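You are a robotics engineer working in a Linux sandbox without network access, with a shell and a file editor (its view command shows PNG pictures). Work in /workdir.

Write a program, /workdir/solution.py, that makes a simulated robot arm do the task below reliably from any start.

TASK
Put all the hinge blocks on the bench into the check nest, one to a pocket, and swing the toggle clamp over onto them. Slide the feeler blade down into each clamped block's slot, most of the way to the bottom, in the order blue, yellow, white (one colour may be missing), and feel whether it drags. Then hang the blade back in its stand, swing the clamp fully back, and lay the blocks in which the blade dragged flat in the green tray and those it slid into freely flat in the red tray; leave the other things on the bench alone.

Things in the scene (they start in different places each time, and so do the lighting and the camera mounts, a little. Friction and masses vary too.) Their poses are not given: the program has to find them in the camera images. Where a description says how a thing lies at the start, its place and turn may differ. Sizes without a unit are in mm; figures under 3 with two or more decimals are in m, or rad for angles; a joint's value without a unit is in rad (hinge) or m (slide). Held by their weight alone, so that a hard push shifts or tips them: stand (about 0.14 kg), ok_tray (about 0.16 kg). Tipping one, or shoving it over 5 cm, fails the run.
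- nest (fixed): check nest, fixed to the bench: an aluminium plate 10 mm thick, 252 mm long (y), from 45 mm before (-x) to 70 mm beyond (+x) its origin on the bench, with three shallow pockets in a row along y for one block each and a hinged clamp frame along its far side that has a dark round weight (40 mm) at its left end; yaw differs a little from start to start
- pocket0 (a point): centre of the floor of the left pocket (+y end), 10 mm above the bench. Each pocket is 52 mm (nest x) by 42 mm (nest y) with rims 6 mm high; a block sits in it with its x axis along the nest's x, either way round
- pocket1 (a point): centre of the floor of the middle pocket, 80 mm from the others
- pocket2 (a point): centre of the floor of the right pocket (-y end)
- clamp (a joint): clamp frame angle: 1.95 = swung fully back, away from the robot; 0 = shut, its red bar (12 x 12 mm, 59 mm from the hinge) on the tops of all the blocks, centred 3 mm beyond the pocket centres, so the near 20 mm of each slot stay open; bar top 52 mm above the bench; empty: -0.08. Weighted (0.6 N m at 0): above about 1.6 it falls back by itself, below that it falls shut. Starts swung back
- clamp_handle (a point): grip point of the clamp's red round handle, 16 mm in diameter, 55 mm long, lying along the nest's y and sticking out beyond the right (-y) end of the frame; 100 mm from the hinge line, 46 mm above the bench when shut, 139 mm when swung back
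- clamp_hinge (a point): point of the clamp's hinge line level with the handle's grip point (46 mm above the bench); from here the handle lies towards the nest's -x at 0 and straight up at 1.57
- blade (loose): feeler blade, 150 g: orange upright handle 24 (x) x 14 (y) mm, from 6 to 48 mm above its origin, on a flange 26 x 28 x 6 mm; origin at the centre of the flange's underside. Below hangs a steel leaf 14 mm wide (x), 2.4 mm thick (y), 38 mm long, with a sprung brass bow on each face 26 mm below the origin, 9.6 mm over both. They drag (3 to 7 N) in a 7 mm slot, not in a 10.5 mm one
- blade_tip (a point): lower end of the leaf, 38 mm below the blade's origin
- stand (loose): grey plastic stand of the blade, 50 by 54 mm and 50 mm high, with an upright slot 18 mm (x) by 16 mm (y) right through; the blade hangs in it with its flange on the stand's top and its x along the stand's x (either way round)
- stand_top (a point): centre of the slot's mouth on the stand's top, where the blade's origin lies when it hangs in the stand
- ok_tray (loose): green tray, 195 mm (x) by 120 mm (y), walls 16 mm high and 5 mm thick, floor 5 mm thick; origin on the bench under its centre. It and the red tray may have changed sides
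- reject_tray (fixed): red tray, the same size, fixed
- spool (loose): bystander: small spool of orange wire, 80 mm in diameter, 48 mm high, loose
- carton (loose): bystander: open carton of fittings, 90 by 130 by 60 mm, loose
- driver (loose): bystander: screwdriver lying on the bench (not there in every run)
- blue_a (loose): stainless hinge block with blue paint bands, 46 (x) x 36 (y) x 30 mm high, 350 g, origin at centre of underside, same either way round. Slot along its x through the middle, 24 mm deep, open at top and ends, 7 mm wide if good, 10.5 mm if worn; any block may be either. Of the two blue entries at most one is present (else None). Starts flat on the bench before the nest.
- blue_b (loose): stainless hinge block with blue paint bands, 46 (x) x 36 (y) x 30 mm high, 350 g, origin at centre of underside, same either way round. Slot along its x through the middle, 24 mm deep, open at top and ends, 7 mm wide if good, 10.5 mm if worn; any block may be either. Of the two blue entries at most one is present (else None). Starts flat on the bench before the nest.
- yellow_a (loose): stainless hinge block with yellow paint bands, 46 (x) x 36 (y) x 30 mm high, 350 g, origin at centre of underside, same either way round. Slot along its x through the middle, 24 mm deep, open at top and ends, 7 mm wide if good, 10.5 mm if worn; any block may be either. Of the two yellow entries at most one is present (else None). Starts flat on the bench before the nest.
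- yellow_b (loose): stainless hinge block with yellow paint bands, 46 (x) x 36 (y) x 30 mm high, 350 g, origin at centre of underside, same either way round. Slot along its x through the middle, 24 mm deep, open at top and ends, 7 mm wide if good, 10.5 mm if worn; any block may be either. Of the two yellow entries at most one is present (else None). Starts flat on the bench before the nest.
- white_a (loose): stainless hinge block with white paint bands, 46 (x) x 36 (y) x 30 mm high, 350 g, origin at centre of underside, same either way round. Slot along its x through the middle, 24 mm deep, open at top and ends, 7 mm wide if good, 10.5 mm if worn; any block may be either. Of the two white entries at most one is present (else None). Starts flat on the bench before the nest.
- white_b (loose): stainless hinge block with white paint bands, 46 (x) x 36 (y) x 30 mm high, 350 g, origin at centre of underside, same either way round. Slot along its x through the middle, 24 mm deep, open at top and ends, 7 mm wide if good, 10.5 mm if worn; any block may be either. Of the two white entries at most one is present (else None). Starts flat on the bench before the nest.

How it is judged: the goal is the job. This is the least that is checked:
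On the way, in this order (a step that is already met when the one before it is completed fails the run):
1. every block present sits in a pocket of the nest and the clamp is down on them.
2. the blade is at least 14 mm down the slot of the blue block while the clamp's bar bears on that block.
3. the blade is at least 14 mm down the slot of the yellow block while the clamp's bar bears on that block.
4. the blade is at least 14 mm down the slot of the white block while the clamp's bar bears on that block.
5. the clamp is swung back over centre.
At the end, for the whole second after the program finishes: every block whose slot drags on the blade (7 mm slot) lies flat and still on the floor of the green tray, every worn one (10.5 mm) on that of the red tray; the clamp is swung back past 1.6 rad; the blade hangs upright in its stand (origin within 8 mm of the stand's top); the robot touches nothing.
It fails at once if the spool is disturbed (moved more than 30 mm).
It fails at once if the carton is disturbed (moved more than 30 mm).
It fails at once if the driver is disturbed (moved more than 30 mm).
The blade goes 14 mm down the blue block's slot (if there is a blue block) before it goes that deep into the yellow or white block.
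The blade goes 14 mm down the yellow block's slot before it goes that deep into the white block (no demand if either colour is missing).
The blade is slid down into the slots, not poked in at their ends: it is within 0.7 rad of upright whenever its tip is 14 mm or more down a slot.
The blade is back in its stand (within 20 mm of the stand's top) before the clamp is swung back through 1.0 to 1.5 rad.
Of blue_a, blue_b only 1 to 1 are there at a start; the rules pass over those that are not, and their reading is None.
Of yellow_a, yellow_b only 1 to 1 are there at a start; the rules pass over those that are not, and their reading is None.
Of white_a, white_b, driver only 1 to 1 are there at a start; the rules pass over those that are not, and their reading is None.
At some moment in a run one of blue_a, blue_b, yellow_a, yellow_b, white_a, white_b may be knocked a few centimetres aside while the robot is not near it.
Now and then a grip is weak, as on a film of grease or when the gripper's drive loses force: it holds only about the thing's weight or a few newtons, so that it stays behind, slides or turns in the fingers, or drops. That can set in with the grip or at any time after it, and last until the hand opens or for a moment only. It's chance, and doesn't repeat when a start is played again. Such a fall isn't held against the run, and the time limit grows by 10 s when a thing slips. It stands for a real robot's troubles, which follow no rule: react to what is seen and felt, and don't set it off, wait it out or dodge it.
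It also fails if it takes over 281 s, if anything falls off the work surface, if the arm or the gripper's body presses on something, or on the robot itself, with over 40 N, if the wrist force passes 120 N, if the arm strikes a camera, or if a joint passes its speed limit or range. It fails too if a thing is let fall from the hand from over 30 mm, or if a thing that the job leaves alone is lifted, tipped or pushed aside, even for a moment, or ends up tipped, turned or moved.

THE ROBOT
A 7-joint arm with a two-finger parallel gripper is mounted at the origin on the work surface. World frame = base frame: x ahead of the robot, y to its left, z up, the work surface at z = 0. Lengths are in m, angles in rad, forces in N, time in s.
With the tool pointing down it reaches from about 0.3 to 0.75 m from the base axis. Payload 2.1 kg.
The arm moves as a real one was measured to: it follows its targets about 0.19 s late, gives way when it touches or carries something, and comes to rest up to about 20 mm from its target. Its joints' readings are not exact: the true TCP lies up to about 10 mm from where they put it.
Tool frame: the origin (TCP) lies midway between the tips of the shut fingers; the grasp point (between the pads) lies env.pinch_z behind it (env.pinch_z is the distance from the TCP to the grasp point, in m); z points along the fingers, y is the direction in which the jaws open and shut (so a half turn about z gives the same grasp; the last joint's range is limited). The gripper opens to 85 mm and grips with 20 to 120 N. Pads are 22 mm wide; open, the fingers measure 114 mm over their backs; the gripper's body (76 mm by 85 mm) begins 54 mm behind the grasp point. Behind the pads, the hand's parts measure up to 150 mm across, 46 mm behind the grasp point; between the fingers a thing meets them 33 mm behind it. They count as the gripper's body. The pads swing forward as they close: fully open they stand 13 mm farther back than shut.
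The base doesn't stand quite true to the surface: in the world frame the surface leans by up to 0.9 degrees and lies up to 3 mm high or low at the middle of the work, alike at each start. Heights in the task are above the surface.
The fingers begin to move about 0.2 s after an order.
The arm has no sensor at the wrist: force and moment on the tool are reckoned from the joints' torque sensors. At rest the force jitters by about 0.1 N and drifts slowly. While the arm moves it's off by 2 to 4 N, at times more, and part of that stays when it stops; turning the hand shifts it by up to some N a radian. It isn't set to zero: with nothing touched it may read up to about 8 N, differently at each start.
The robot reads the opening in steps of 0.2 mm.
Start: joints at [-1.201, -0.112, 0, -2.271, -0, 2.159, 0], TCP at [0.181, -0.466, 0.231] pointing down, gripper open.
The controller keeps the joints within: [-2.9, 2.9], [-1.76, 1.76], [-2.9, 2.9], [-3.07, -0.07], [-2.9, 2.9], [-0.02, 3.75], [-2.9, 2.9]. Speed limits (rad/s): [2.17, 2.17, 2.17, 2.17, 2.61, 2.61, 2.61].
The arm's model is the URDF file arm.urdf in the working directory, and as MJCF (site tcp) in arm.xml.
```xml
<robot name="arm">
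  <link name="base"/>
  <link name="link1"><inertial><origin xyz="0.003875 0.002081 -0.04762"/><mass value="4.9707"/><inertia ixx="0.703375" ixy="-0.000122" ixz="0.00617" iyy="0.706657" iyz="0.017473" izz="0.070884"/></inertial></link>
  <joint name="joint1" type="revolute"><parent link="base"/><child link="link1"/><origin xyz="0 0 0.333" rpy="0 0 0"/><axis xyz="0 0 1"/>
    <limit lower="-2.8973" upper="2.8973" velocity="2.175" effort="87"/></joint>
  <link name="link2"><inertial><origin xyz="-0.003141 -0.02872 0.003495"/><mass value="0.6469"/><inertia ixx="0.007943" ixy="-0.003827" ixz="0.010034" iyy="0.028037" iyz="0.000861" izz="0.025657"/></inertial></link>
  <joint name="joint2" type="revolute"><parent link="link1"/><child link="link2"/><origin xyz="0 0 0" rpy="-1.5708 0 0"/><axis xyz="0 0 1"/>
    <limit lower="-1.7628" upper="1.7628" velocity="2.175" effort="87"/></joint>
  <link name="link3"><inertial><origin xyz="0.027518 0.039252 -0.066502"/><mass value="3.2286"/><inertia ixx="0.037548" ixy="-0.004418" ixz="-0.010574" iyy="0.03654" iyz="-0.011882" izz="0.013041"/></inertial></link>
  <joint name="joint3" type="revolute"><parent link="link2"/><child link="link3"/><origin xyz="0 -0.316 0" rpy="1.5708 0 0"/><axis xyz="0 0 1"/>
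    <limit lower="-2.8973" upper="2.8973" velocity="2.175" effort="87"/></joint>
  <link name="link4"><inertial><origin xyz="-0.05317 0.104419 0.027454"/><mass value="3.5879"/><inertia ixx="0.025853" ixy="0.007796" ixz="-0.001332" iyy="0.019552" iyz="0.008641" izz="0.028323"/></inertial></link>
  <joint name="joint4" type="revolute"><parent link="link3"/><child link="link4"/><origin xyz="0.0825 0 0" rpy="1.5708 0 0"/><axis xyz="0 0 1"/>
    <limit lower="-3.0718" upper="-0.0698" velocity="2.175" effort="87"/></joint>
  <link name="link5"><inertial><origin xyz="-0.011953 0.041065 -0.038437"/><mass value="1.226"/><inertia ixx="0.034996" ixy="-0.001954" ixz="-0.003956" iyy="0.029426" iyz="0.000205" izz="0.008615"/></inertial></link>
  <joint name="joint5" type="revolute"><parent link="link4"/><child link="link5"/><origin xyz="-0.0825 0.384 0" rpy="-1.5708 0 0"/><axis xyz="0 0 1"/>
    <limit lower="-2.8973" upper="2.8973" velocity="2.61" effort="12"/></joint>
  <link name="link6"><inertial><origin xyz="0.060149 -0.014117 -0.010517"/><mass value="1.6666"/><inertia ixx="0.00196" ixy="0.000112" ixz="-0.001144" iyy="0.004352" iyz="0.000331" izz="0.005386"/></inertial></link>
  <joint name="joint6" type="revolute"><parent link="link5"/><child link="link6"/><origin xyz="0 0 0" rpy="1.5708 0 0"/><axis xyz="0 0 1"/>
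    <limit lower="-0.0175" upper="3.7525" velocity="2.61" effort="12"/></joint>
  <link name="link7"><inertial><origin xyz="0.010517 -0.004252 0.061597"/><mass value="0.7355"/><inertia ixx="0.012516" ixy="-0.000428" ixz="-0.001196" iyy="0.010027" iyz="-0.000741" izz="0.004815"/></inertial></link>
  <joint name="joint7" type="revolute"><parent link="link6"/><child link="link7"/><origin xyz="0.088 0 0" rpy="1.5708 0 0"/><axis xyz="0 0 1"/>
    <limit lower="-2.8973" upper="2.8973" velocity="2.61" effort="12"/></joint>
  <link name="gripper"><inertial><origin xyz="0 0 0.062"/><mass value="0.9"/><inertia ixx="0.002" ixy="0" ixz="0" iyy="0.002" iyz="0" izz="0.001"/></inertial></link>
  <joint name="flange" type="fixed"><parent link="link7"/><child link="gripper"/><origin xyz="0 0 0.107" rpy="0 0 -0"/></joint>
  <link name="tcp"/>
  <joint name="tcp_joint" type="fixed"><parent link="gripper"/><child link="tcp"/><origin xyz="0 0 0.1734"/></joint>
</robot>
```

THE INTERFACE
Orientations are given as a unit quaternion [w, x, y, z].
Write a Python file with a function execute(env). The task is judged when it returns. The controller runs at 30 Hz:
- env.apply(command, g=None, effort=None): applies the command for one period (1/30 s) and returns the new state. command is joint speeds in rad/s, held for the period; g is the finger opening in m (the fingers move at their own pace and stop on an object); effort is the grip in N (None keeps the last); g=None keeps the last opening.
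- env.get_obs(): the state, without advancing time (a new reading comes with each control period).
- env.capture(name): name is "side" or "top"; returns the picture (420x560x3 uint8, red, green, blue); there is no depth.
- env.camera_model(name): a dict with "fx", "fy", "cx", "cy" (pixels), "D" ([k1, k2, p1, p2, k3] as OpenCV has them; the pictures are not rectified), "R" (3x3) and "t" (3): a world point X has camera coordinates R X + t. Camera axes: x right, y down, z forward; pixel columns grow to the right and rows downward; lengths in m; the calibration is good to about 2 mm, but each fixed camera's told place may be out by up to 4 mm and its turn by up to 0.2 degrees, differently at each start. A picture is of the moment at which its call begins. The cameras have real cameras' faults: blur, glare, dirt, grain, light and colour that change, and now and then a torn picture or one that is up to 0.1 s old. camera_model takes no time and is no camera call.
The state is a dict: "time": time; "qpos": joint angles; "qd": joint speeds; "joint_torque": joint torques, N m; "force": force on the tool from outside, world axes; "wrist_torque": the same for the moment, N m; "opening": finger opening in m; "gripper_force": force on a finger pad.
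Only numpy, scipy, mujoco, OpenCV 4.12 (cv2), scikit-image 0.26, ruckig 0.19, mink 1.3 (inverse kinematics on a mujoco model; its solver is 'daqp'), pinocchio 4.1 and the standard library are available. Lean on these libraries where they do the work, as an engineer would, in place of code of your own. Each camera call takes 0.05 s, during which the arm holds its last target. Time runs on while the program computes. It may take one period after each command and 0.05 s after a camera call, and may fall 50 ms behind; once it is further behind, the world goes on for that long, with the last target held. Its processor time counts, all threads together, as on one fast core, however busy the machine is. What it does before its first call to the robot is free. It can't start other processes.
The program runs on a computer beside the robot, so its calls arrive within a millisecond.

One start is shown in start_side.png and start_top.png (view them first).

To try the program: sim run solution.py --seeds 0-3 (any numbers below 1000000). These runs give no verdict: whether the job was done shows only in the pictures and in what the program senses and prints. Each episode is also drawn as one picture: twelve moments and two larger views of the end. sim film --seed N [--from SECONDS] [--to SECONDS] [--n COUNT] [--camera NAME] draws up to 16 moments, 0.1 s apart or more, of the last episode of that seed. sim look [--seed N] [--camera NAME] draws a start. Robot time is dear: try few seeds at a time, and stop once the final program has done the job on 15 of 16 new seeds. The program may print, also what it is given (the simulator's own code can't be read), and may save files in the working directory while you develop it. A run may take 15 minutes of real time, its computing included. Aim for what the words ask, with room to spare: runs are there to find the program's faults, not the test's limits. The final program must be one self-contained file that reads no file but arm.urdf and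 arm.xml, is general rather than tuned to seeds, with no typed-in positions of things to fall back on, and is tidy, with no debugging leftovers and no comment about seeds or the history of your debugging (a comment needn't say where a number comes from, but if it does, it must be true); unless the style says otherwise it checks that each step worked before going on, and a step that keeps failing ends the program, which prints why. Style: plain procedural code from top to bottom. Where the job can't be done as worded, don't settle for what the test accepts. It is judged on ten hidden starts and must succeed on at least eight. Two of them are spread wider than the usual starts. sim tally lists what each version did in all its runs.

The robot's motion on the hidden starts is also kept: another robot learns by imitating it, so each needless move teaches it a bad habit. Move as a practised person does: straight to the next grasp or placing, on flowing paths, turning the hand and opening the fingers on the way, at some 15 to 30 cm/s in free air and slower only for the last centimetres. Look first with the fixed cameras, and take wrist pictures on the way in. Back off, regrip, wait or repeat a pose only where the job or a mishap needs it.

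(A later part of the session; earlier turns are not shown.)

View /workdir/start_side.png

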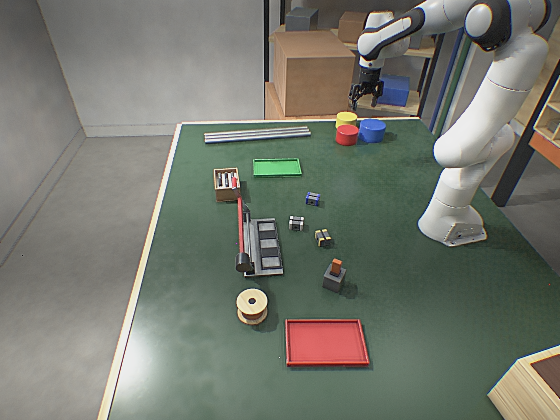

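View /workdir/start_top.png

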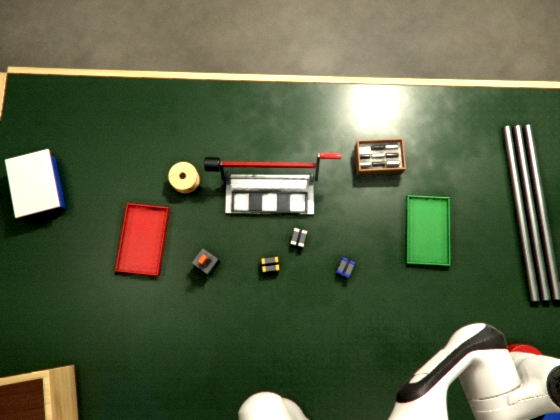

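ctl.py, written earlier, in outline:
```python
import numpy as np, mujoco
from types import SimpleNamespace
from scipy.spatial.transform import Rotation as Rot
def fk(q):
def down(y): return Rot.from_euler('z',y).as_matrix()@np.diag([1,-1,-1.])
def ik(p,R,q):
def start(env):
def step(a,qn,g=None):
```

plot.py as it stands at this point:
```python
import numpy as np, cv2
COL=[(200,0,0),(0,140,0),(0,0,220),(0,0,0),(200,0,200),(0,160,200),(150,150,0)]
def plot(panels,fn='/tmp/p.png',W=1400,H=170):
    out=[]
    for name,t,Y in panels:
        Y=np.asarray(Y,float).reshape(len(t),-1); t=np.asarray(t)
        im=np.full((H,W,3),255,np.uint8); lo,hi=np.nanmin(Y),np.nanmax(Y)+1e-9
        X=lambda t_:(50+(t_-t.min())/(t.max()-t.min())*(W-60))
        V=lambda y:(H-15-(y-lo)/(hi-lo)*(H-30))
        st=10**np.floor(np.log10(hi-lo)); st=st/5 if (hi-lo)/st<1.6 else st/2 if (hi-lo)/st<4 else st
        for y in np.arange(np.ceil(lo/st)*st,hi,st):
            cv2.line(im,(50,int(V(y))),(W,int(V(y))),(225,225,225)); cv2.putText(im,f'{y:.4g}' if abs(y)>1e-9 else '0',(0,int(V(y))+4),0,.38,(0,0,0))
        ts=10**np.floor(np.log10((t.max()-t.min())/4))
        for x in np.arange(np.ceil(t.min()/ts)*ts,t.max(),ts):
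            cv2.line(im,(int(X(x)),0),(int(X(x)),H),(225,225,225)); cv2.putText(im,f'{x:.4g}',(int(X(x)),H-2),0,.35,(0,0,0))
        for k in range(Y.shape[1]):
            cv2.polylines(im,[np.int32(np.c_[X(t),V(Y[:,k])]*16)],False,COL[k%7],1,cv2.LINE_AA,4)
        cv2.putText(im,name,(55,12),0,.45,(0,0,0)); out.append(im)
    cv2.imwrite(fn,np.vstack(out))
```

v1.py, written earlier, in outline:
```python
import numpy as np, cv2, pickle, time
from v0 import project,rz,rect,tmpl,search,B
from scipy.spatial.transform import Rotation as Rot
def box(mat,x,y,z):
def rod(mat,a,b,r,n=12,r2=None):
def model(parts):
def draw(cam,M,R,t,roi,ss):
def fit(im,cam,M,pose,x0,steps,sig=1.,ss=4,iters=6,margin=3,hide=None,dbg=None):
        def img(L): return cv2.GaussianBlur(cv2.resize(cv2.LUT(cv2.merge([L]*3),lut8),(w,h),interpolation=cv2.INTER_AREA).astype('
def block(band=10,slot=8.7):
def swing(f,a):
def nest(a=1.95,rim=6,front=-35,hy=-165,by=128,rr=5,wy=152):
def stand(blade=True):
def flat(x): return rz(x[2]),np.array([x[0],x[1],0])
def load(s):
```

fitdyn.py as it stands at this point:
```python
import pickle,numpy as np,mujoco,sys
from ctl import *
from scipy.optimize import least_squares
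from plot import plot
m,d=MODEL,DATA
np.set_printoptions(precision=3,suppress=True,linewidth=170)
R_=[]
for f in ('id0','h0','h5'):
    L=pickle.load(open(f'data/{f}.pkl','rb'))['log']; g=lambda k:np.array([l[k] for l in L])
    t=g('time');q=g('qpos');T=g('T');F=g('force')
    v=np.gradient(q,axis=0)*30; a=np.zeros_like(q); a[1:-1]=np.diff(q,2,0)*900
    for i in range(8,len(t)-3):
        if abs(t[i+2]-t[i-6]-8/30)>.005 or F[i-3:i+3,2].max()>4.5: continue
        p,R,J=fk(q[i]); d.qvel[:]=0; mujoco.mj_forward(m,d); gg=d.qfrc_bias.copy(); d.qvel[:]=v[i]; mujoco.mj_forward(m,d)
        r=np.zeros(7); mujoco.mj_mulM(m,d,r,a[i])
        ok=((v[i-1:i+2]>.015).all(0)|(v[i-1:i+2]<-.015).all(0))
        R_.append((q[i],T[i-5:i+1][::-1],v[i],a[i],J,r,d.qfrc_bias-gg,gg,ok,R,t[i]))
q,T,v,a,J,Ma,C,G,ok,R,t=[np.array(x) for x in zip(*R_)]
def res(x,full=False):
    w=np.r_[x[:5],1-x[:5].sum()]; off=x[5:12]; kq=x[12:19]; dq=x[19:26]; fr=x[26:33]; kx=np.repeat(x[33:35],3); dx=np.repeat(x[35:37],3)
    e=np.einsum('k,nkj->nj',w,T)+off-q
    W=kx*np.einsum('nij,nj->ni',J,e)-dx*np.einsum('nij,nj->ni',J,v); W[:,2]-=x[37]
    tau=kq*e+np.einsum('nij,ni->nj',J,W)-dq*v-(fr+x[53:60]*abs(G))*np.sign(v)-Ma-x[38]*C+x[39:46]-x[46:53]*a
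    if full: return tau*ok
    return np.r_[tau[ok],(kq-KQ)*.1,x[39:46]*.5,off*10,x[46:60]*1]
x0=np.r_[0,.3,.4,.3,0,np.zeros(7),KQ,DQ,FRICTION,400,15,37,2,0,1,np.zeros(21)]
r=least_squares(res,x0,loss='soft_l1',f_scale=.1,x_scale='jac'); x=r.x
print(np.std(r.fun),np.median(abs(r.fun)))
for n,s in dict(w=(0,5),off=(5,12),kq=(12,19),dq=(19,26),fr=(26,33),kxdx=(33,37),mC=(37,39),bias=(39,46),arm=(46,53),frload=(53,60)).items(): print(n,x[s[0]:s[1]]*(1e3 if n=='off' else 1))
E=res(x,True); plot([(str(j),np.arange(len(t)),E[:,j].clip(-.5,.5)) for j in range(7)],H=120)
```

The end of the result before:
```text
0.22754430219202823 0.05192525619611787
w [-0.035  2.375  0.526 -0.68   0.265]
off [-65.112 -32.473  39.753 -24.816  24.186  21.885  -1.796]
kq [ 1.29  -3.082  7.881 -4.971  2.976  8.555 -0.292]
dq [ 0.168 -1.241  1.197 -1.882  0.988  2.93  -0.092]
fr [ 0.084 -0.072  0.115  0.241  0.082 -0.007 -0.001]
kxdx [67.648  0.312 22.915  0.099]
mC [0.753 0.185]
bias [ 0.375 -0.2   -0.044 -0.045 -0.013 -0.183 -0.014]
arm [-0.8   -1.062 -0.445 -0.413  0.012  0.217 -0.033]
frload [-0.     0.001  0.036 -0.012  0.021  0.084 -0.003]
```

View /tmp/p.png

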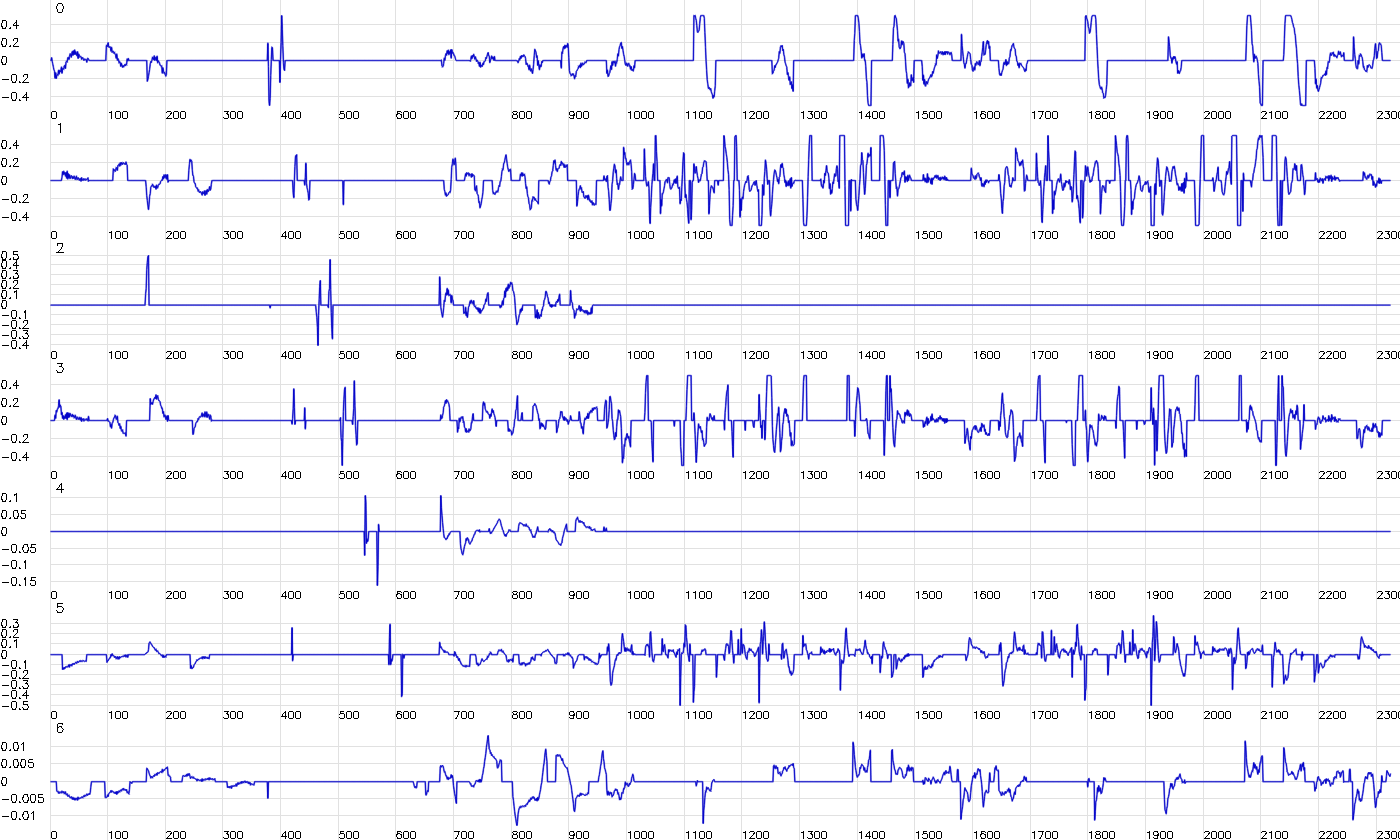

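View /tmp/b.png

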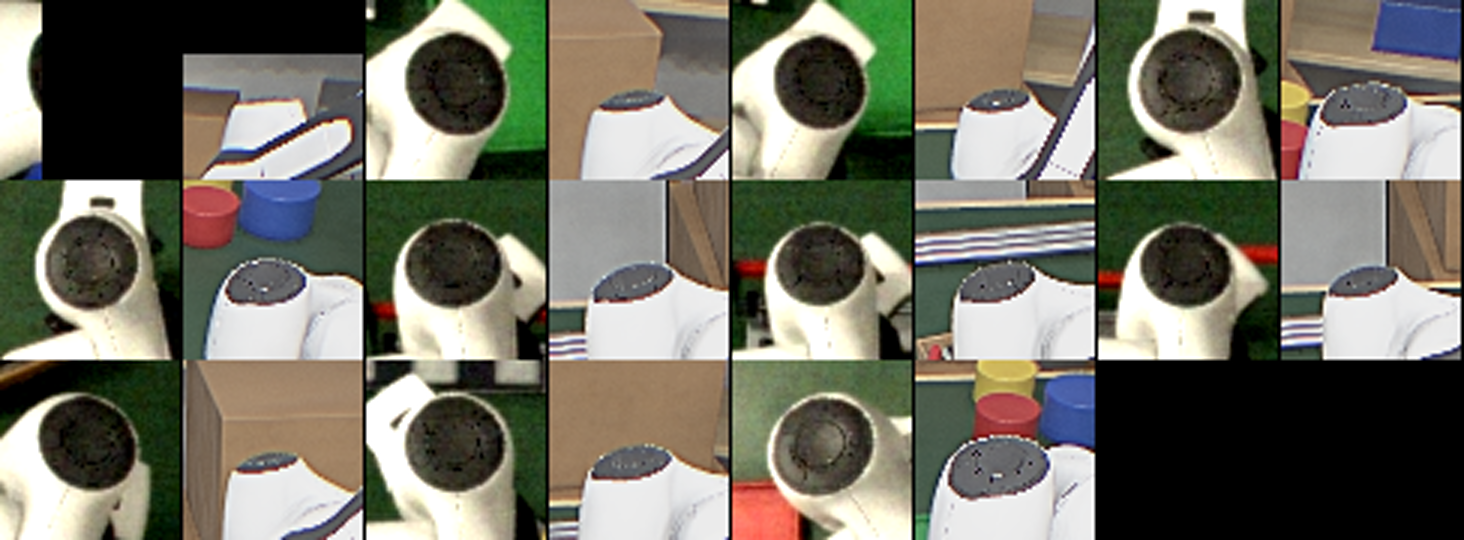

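```bash
cd /workdir; export OMP_NUM_THREADS=1 OPENBLAS_NUM_THREADS=1; sed -i 's/(kq-KQ)\*.1,/(kq-KQ)*100,/; s/x\[46:60\]\*1\]/x[46:53]*300,x[53:60]*10]/; s/loss=.soft_l1.,f_scale=.1,//; s/np.r_\[tau\[ok\],/np.r_[np.arcsinh(tau[ok]*5)\/5,/' fitdyn.py; python3 fitdyn.py
```

View /tmp/p.png

```text
0.2078206299696252 0.1191093548628252
w [ 0.02   0.38   0.561  0.24  -0.014]
off [-22.543 -35.542  18.789 -35.748  18.176  45.998 -12.658]
kq [40. 30. 50. 25. 35. 25. 10.]
dq [5.851 6.465 8.087 6.312 4.411 3.459 1.505]
fr [0.554 0.707 0.41  0.901 0.838 0.619 0.281]
kxdx [216.71    8.774  24.629   1.453]
mC [1.443 1.095]
bias [ 0.81   1.027 -1.035  0.012 -0.839 -1.628  0.106]
arm [-0.001 -0.     0.     0.     0.     0.001  0.001]
frload [ 0.    -0.002  0.005 -0.013  0.     0.004  0.   ]
```

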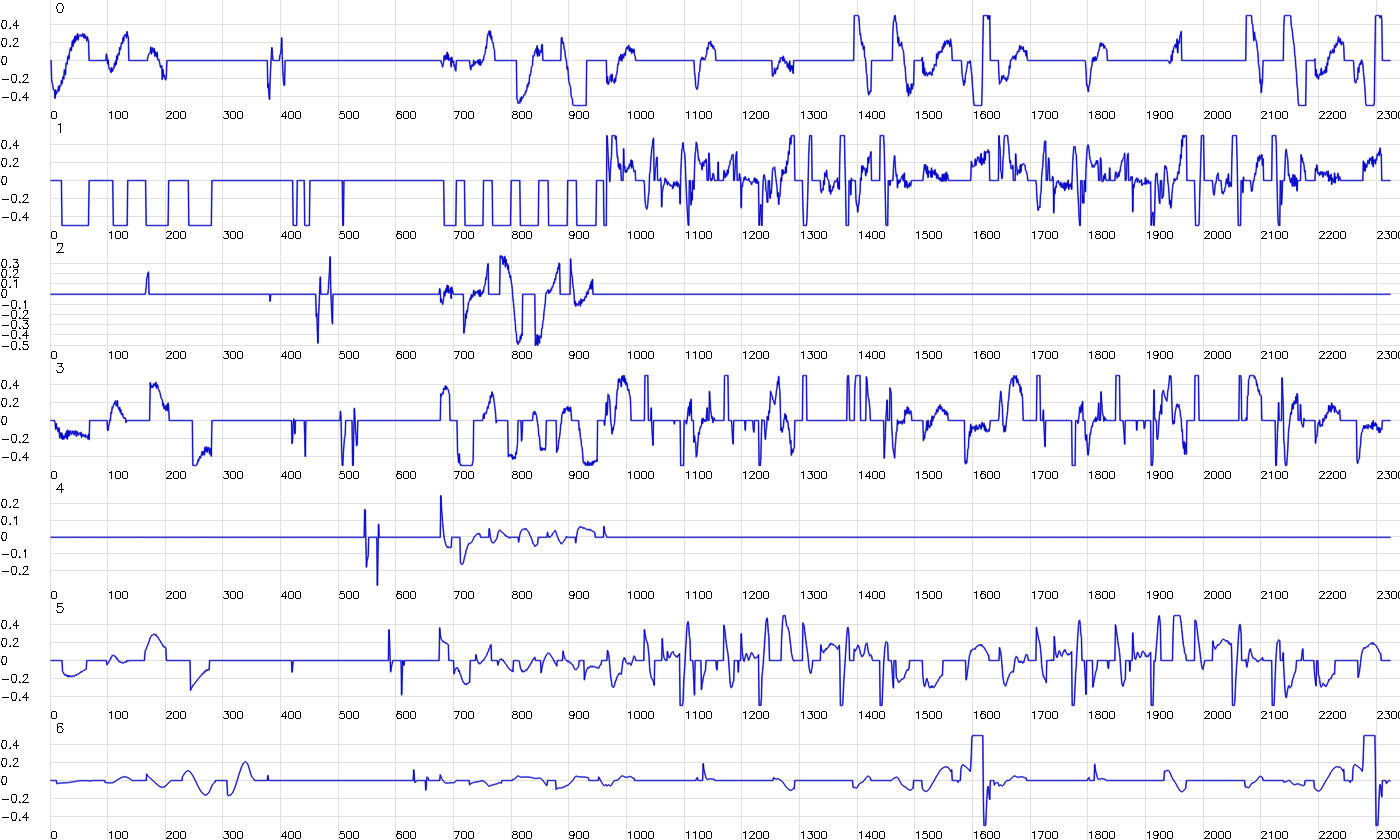

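```bash
cd /workdir; export OMP_NUM_THREADS=1 OPENBLAS_NUM_THREADS=1; python3 - <<'E'
s=open('fitdyn.py').read()
s=s.replace("    v=np.gradient","    lim=float(sys.argv[1])*np.array([2.175]*4+[2.61]*3)/30; T0=np.array([-1.201,-.10586,0,-2.27475,0,2.1589,0]); dT=np.diff(np.vstack([T0,T]),axis=0); print(abs(dT/lim).max(0),abs(np.gradient(q,t,axis=0)).max(0)); T=T0+np.cumsum(dT.clip(-lim,lim),0)\n    v=np.gradient")
s=s.replace("x[39:46]*.5,off*10","x[39:46]*2,off*30")
open('fitdyn.py','w').write(s)
E
for c in 1 .9 .8; do python3 fitdyn.py $c; done
```

View /tmp/p.png

```text
[0.333 0.276 0.276 0.276 0.23  0.23  0.752] [0.727 0.448 0.18  0.228 0.203 0.267 1.873]
[0.509 2.877 0.094 2.646 0.088 1.004 1.001] [1.055 1.185 0.    1.017 0.    1.103 2.089]
[0.505 2.879 0.118 2.648 0.087 1.009 1.005] [1.053 1.194 0.001 1.141 0.001 1.111 2.078]
0.17621835782759404 0.1061444702436735
w [0.019 0.424 0.508 0.221 0.016]
off [-2.688 -8.403  2.106 -4.708  4.335  2.671 -1.612]
kq [40. 30. 50. 25. 35. 25. 10.]
dq [5.856 6.449 8.14  6.392 4.311 3.427 1.511]
fr [0.594 0.62  0.479 1.203 0.861 0.648 0.29 ]
kxdx [227.492   9.696  25.949   1.593]
mC [1.77  1.049]
bias [-0.021  0.331 -0.229  0.265 -0.293 -0.037  0.018]
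arm [-0.001 -0.001  0.     0.     0.     0.001  0.001]
frload [ 0.     0.002  0.003 -0.03  -0.     0.004  0.   ]
[0.371 0.307 0.307 0.307 0.255 0.255 0.835] [0.727 0.448 0.18  0.228 0.203 0.267 1.873]
[0.565 3.197 0.105 2.94  0.098 1.116 1.112] [1.055 1.185 0.    1.017 0.    1.103 2.089]
[0.561 3.199 0.131 2.942 0.097 1.121 1.116] [1.053 1.194 0.001 1.141 0.001 1.111 2.078]
0.18742955318347918 0.11541812634328656
w [ 0.043  0.361  0.584  0.234 -0.029]
off [ -2.799 -24.925   2.676  -8.657   5.387   6.411   0.359]
kq [40. 30. 50. 25. 35. 25. 10.]
dq [5.882 6.444 8.436 6.435 4.633 3.556 1.581]
fr [0.589 0.679 0.462 1.181 0.797 0.606 0.24 ]
kxdx [222.513   5.803  26.328   0.965]
mC [3.627 0.99 ]
bias [-0.046  0.505 -0.267  0.211 -0.342 -0.138 -0.001]
arm [-0.001 -0.     0.     0.     0.     0.001  0.001]
frload [ 0.    -0.001  0.003 -0.026  0.    -0.007  0.   ]
[0.417 0.345 0.345 0.345 0.287 0.287 0.94 ] [0.727 0.448 0.18  0.228 0.203 0.267 1.873]
[0.636 3.596 0.118 3.307 0.11  1.255 1.251] [1.055 1.185 0.    1.017 0.    1.103 2.089]
[0.631 3.599 0.147 3.31  0.109 1.261 1.256] [1.053 1.194 0.001 1.141 0.001 1.111 2.078]
0.20701246942594295 0.12368476224595493
w [ 0.015  0.406  0.57   0.236 -0.051]
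off [ -2.235 -32.262   1.455 -17.805   4.707   8.902  -0.509]
kq [40. 30. 50. 25. 35. 25. 10.]
dq [6.084 6.451 8.586 6.345 4.599 3.508 1.58 ]
fr [0.581 0.639 0.447 1.343 0.822 0.642 0.275]
kxdx [218.237   7.698  25.173   1.227]
mC [2.958 1.061]
bias [-0.026  0.702 -0.185  0.246 -0.311 -0.154  0.009]
arm [-0.001 -0.     0.     0.     0.     0.001  0.001]
frload [-0.     0.002  0.003 -0.034  0.    -0.008  0.   ]
```

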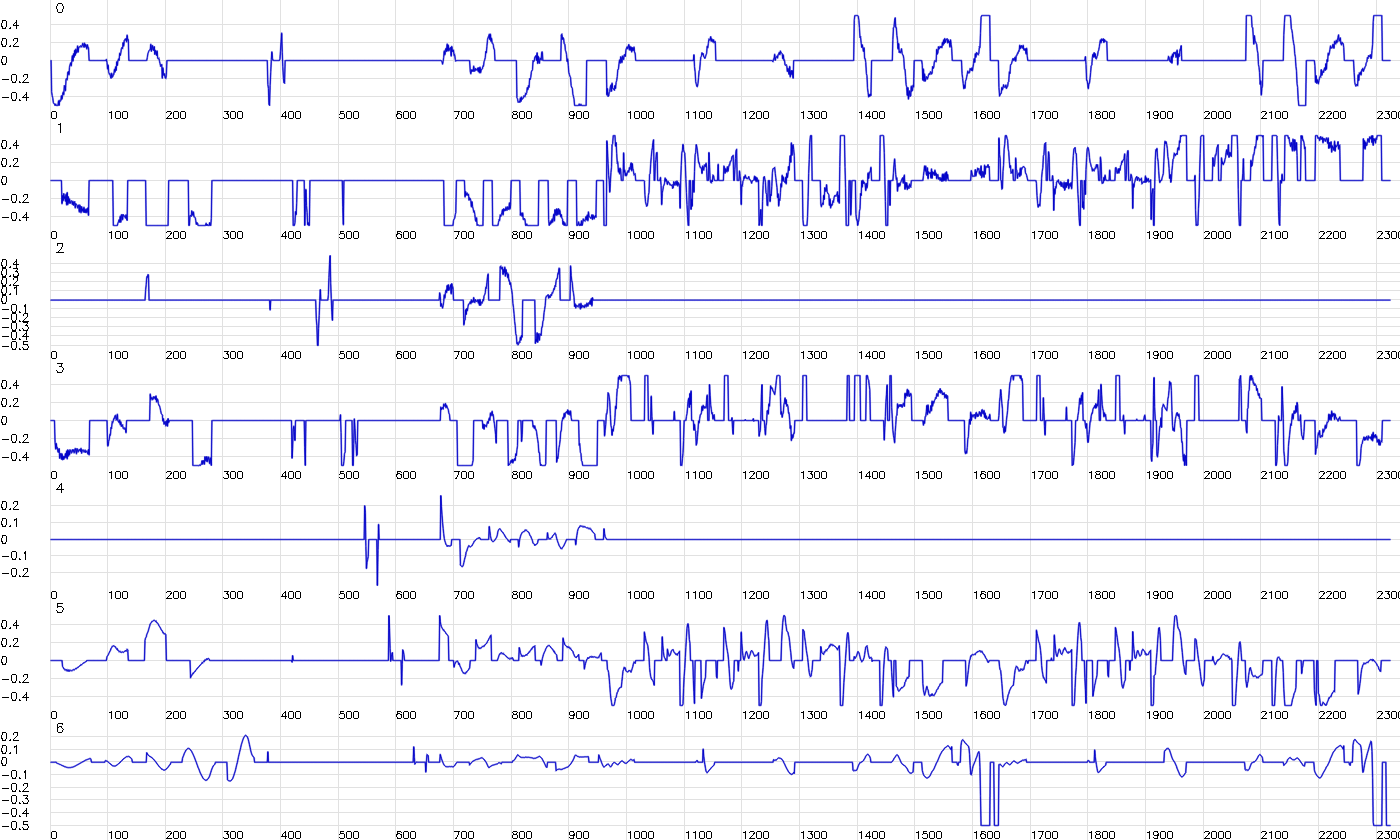

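```bash
cd /workdir; export OMP_NUM_THREADS=1 OPENBLAS_NUM_THREADS=1; cat >> fitdyn.py <<'E'
run=np.cumsum(np.r_[0,np.diff(t)<0]); ok&=~((run>0)&((t<.5)|(t>24.5)))[:,None]
def res(x,full=False):
    w=np.r_[x[:5],1-x[:5].sum()]; off=x[5:12]+(run>0)[:,None]*x[53:60]; kq=x[12:19]; dq=x[19:26]; fr=x[26:33]; kx=np.repeat(x[33:35],3); dx=np.repeat(x[35:37],3)
    e=np.einsum('k,nkj->nj',w,T)+off-q
    W=kx*np.einsum('nij,nj->ni',J,e)-dx*np.einsum('nij,nj->ni',J,v); W[:,2]-=x[37]
    tau=kq*e+np.einsum('nij,ni->nj',J,W)-dq*v-fr*np.sign(v)-x[38]*(Ma+C)+x[39:46]-x[46:53]*a
    if full: return tau*ok
    return np.r_[np.arcsinh(tau[ok]*5)/5,(kq-KQ)*100,x[39:46]*2,x[5:12]*30,x[53:60]*10,x[46:53]*3]
x0=np.r_[0,.3,.4,.3,0,np.zeros(7),KQ,DQ,FRICTION,400,15,37,2,0,1,np.zeros(21)]
r=least_squares(res,x0,x_scale='jac'); x=r.x
print(np.std(r.fun),np.median(abs(r.fun)))
for n,s in dict(w=(0,5),off=(5,12),kq=(12,19),dq=(19,26),fr=(26,33),kxdx=(33,37),mC=(37,39),bias=(39,46),arm=(46,53),off2=(53,60)).items(): print(n,x[s[0]:s[1]]*(1e3 if 'off' in n else 1))
E=res(x,True); plot([(str(j),np.arange(len(t)),E[:,j].clip(-.5,.5)) for j in range(7)],H=120)
E
python3 fitdyn.py 1 | tail -11
```

```text
0.10468010261808627 0.05309741423946309
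w [0.091 0.09  0.538 0.239 0.001]
off [ 0.559 -9.362 -1.187  2.249 -0.681 -2.776  1.379]
kq [40. 30. 50. 25. 35. 25. 10.]
dq [5.101 5.744 7.141 5.492 3.521 2.71  1.151]
fr [0.517 0.561 0.42  0.501 0.753 0.59  0.257]
kxdx [101.61    6.681   4.808   0.956]
mC [1.337 0.326]
bias [-0.043  0.432 -0.05   0.005 -0.089  0.067 -0.   ]
arm [0.143 0.281 0.144 0.191 0.    0.092 0.017]
off2 [-0.069  0.157  0.602  0.496 11.725 -0.762 -2.636]
```

```bash
cd /workdir; export OMP_NUM_THREADS=1 OPENBLAS_NUM_THREADS=1; cat > simfit.py <<'E'
from ctl import *
import pickle,sys
from scipy.optimize import least_squares
from multiprocessing import Pool
from plot import plot
np.set_printoptions(precision=3,suppress=True,linewidth=170)
lim=np.array([2.175]*4+[2.61]*3)/30; runs=[]
for f,n in(('id0',2000),('h0',700)):
    L=pickle.load(open(f'data/{f}.pkl','rb'))['log'][:n]; g=lambda k:np.array([l[k] for l in L])
    T0=np.array([-1.201,-.10586,0,-2.27475,0,2.1589,0]); T=T0+np.cumsum(np.diff(np.vstack([T0,g('T')]),axis=0).clip(-lim,lim),0)
    t=g('time'); tt=np.r_[0,np.c_[t-1/30+1e-6,t].ravel()]; TT=np.vstack([T0,np.stack([np.vstack([T0,T[:-1]]),T],1).reshape(-1,7)])
    runs.append((t,g('qpos'),tt,TT,g('force')[:,2],T0))
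H=1/300
def sim(x):
    out=[]
    for t,q,tt,TT,F,T0 in runs:
        m=mujoco.MjModel.from_xml_path('arm.xml'); m.opt.gravity[:]=0; m.opt.timestep=H; m.opt.integrator=3
        kq,dq,fr=np.exp(x[:7])*KQ,np.exp(x[7:14])*DQ,np.exp(x[14:21])*FRICTION; kx=np.repeat(np.exp(x[21:23]),3)*KX; dx=np.repeat(np.exp(x[23:25]),3)*DX
        m.dof_frictionloss[:]=fr; m.dof_damping[:]=dq; m.dof_solimp[:,:2]=.99; m.dof_solref[:,0]=.008; m.body_mass[-1]+=x[26]; m.dof_armature[:]*=np.exp(x[35])
        d=mujoco.MjData(m); d.qpos[:]=T0; J=np.zeros((6,7)); mujoco.mj_forward(m,d)
        ts=np.arange(0,t[-1]+H,H); Td=np.array([np.interp(ts-.06-.05*x[25],tt,TT[:,j]) for j in range(7)]).T+[0,-.0061,0,.0037,0,0,0]; Q=[]; Td=Td
        push=np.interp(ts,t,np.convolve(F>4,np.ones(5),'same'))>0; Qm=np.array([np.interp(ts,t,q[:,j]) for j in range(7)]).T
        for k,T in enumerate(Td):
            if push[k]: d.qpos[:]=Qm[k]; d.qvel[:]=0
            Q.append(d.qpos.copy()); mujoco.mj_jacSite(m,d,J[:3],J[3:],0); e=T-d.qpos; W=kx*(J@e)-dx*(J@d.qvel); W[2]-=x[27]
            d.qfrc_applied[:]=kq*e+J.T@W+x[28:35]; mujoco.mj_step(m,d)
        Q=np.array(Q); out.append(np.array([np.interp(t,ts,Q[:,j]) for j in range(7)]).T-q)
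    return np.vstack(out)*1e3
def f(x): return np.r_[np.arcsinh(sim(x).ravel()),x*2]
if __name__=='__main__':
  with Pool(4) as P:
    def jac(x):
        r=P.map(f,[x]+list(x+np.eye(36)*.02)); return (np.array(r[1:])-r[0]).T/.02
    x=least_squares(f,np.zeros(36),jac,max_nfev=14).x
  print(sim(x).std(0)); print('kq',np.exp(x[:7])*KQ,'dq',np.exp(x[7:14])*DQ,'fr',np.exp(x[14:21])*FRICTION,'kx',np.exp(x[21:23])*[400,15],np.exp(x[23:25])*[35,2],'delay',.06+.05*x[25],'m,w',x[26:28],'b',x[28:35],'arm',np.exp(x[35]),sep='\n')
  np.save('data/simfit.npy',x)
E
time python3 simfit.py
```

```text
[1.291 1.504 0.945 1.974 0.812 1.407 0.833]
kq
[59.258 45.303 56.154 45.797 58.683 44.249 13.431]
dq
[7.507 9.843 6.884 8.698 5.142 4.311 1.571]
fr
[0.95  1.076 0.811 1.014 1.401 1.08  0.439]
kx
[309.832  16.495]
[23.284  2.178]
delay
0.07119357771364779
m,w
[-0.304  2.968]
b
[-0.165  0.613 -0.149 -0.327 -0.148 -0.169  0.055]
arm
1.37570494993664

real	0m41.552s
user	2m17.950s
sys	0m0.443s
```

```bash
cd /workdir; export OMP_NUM_THREADS=1 OPENBLAS_NUM_THREADS=1; cat > cal0.py <<'E'
from v1 import *
from ctl import *
from scipy.ndimage import map_coordinates
from scipy.optimize import least_squares
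ANG=np.arange(60)*np.pi/30
def ring(q,c):
    fk(q); R=DATA.xmat[6].reshape(3,3); p=DATA.xpos[6]
    Rc=Rot.from_rotvec([c[4],0,c[3]]).as_matrix()
    return p+(c[:3]+np.c_[c[5]*np.cos(ANG),0*ANG,c[6]*np.sin(ANG)]@Rc.T)@R.T
def edges(im,cam,P,side):
    uv=project(cam,P); t=np.roll(uv,1,0)-np.roll(uv,-1,0); n=np.c_[t[:,1],-t[:,0]]/np.linalg.norm(t,axis=1)[:,None]; n*=np.sign((n*(uv-uv.mean(0))).sum())
    g=cv2.GaussianBlur(im.astype('f4').min(2),(0,0),.5); S=lambda p:map_coordinates(g,[p[...,1],p[...,0]],order=1,mode='nearest')
    k=n[:,1]>-.1 if side else np.ones(60,bool)
    sh=np.mgrid[-8:8.1:.5,-8:8.1:.5].reshape(2,-1).T
    sc=(S(uv[k]+n[k]+sh[:,None])-S(uv[k]-n[k]+sh[:,None])).sum(1); s=sh[sc.argmax()]
    r=np.arange(-2.5,2.51,.25); pr=S((uv+s)[:,None]+n[:,None]*r[:,None]); gr=np.diff(pr,axis=1).clip(0)**2
    off=(gr*(r[1:]-.125)).sum(1)/(gr.sum(1)+1e-9); con=pr[:,-1]-pr[:,0]; k&=con>.6*np.percentile(con[k],80)
    return k,uv+s+n*off[:,None],n
if __name__=='__main__':
  H={s:pickle.load(open(f'data/h{s}.pkl','rb')) for s in(0,2,5)}
  c=np.array([.088,.078,0,-.15,0,.037,.037]); x=np.r_[c,np.zeros(7+36),0,0]
  def camof(cam,d):
    R=Rot.from_rotvec(d[3:]).as_matrix(); return dict(cam,R=R@cam['R'],t=R@(cam['t']+d[:3]))
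  for it in range(3):
    O=[]
    for i,(s,D) in enumerate(H.items()):
        for p in D['pics'][1:]:
            for j,n in enumerate(('top','side')):
                O.append((i,j,D['cam'][n],p['obs']['qpos'],*edges(p[n],D['cam'][n],ring(p['obs']['qpos']+x[7:14],x[:7]),j),p[n]))
    def f(x,full=False):
        r=[((project(camof(cam,x[14+12*i+6*j:][:6]),ring(q+x[7:14],x[:7]))-e)*n).sum(1)[k]+x[50+j] for i,j,cam,q,k,e,n,_ in O]
        if full: return r
        return np.r_[np.arcsinh(np.concatenate(r)*4)/4,x[7:14]/.005*.5,x[14:50]/np.tile([.002]*3+[.0017]*3,6)*.5,x[50:]*3]
    x=least_squares(f,x,x_scale='jac').x; print(np.concatenate(f(x,True)).std(),x[:7]*1e3,x[7:14]*1e3,x[50:]); 
  print(x[14:50].reshape(-1,6)*1e3)
  db=[]
  for (i,j,cam,q,k,e,n,im),r in zip(O,f(x,True)):
    print(i,j,k.sum(),np.linalg.lstsq(n[k],r,rcond=None)[0].round(2),end=' | ' if j==0 else '\n')
    u=np.rint(e.mean(0)).astype(int)-24; z=cv2.resize(im[u[1]:u[1]+48,u[0]:u[0]+48],None,fx=5,fy=5,interpolation=cv2.INTER_CUBIC)
    for pt in project(camof(cam,x[14+12*i+6*j:][:6]),ring(q+x[7:14],x[:7]))[k]: cv2.circle(z,np.int32((pt-u+.5)*5).tolist(),1,(255,0,0),-1)
    db.append(z)
  mont(db[::3],6,1); np.save('data/cal0.npy',x)
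E
python3 cal0.py
```

View /tmp/a.png

```text
0.4536772959706995 [  88.962   69.722    1.955 -227.344   26.133   35.332   34.031] [ 0.598 -0.244  4.297  2.418  1.782 -0.006 -0.   ] [-0.293  0.102]
0.30508165715979596 [  89.997   70.529    1.885 -201.103   29.54    35.609   34.528] [ 0.648  0.237  3.547  1.767  2.022 -0.009 -0.   ] [-0.485  0.335]
0.3041255337894082 [  90.125   70.511    1.771 -198.784   30.068   35.63    34.559] [ 0.448  0.284  3.878  1.861  2.21  -0.012 -0.   ] [-0.475  0.328]
[[-0.173 -2.299  0.14   1.113 -1.327  1.565]
 [-0.155 -0.194  0.707 -0.11   0.267 -2.354]
 [-1.028 -1.056 -1.043  3.072 -0.529 -1.038]
 [-3.019  2.463 -1.297 -0.117 -3.052  0.069]
 [ 0.143  0.521  0.873 -0.36  -0.461  2.737]
 [-0.729 -1.06   0.039  0.561 -0.792 -0.852]]
0 0 46 [-0.05  0.01] | 0 1 23 [0.27 0.06]
0 0 46 [ 0.15 -0.05] | 0 1 22 [-0.15  0.02]
0 0 40 [-0.08 -0.09] | 0 1 25 [ 0.53 -0.18]
0 0 30 [0.14 0.03] | 0 1 26 [ 0.2  -0.06]
0 0 30 [0.01 0.03] | 0 1 24 [ 0.   -0.09]
0 0 35 [ 0.1  -0.04] | 0 1 27 [-0.21  0.04]
0 0 33 [-0.03 -0.  ] | 0 1 24 [-0.01 -0.07]
0 0 33 [0.03 0.05] | 0 1 21 [ 0.33 -0.12]
0 0 34 [-0.11 -0.02] | 0 1 26 [ 0.21 -0.05]
0 0 22 [-0.05  0.09] | 0 1 26 [ 0.5  -0.33]
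1 0 41 [0.06 0.12] | 1 1 24 [0.1  0.04]
1 0 41 [0.05 0.23] | 1 1 23 [0.08 0.03]
1 0 43 [-0.12 -0.08] | 1 1 27 [ 0.34 -0.19]
1 0 40 [-0.01  0.11] | 1 1 27 [ 0.32 -0.28]
1 0 27 [-0.34 -0.02] | 1 1 26 [ 0.21 -0.13]
1 0 26 [-0.37 -0.02] | 1 1 26 [0.11 0.05]
1 0 31 [-0.17 -0.02] | 1 1 26 [-0.23  0.08]
1 0 31 [0.08 0.02] | 1 1 24 [ 0.23 -0.09]
1 0 31 [-0.07 -0.14] | 1 1 26 [ 0.2 -0. ]
1 0 35 [ 0.07 -0.11] | 1 1 28 [ 0.11 -0.36]
2 0 46 [-0.06 -0.17] | 2 1 23 [ 0.12 -0.01]
2 0 46 [ 0.02 -0.04] | 2 1 25 [0.13 0.01]
2 0 47 [-0.04 -0.22] | 2 1 27 [ 0.29 -0.05]
2 0 48 [ 0.05 -0.01] | 2 1 27 [ 0.2  -0.21]
2 0 35 [-0.09  0.05] | 2 1 27 [-0.26  0.01]
2 0 31 [0.04 0.04] | 2 1 26 [ 0.18 -0.1 ]
2 0 37 [0.02 0.05] | 2 1 26 [ 0.04 -0.13]
2 0 35 [0.08 0.06] | 2 1 21 [-0.24  0.02]
2 0 42 [-0.24 -0.02] | 2 1 25 [ 0.12 -0.04]
2 0 27 [ 0.27 -0.33] | 2 1 27 [ 0.22 -0.18]
```

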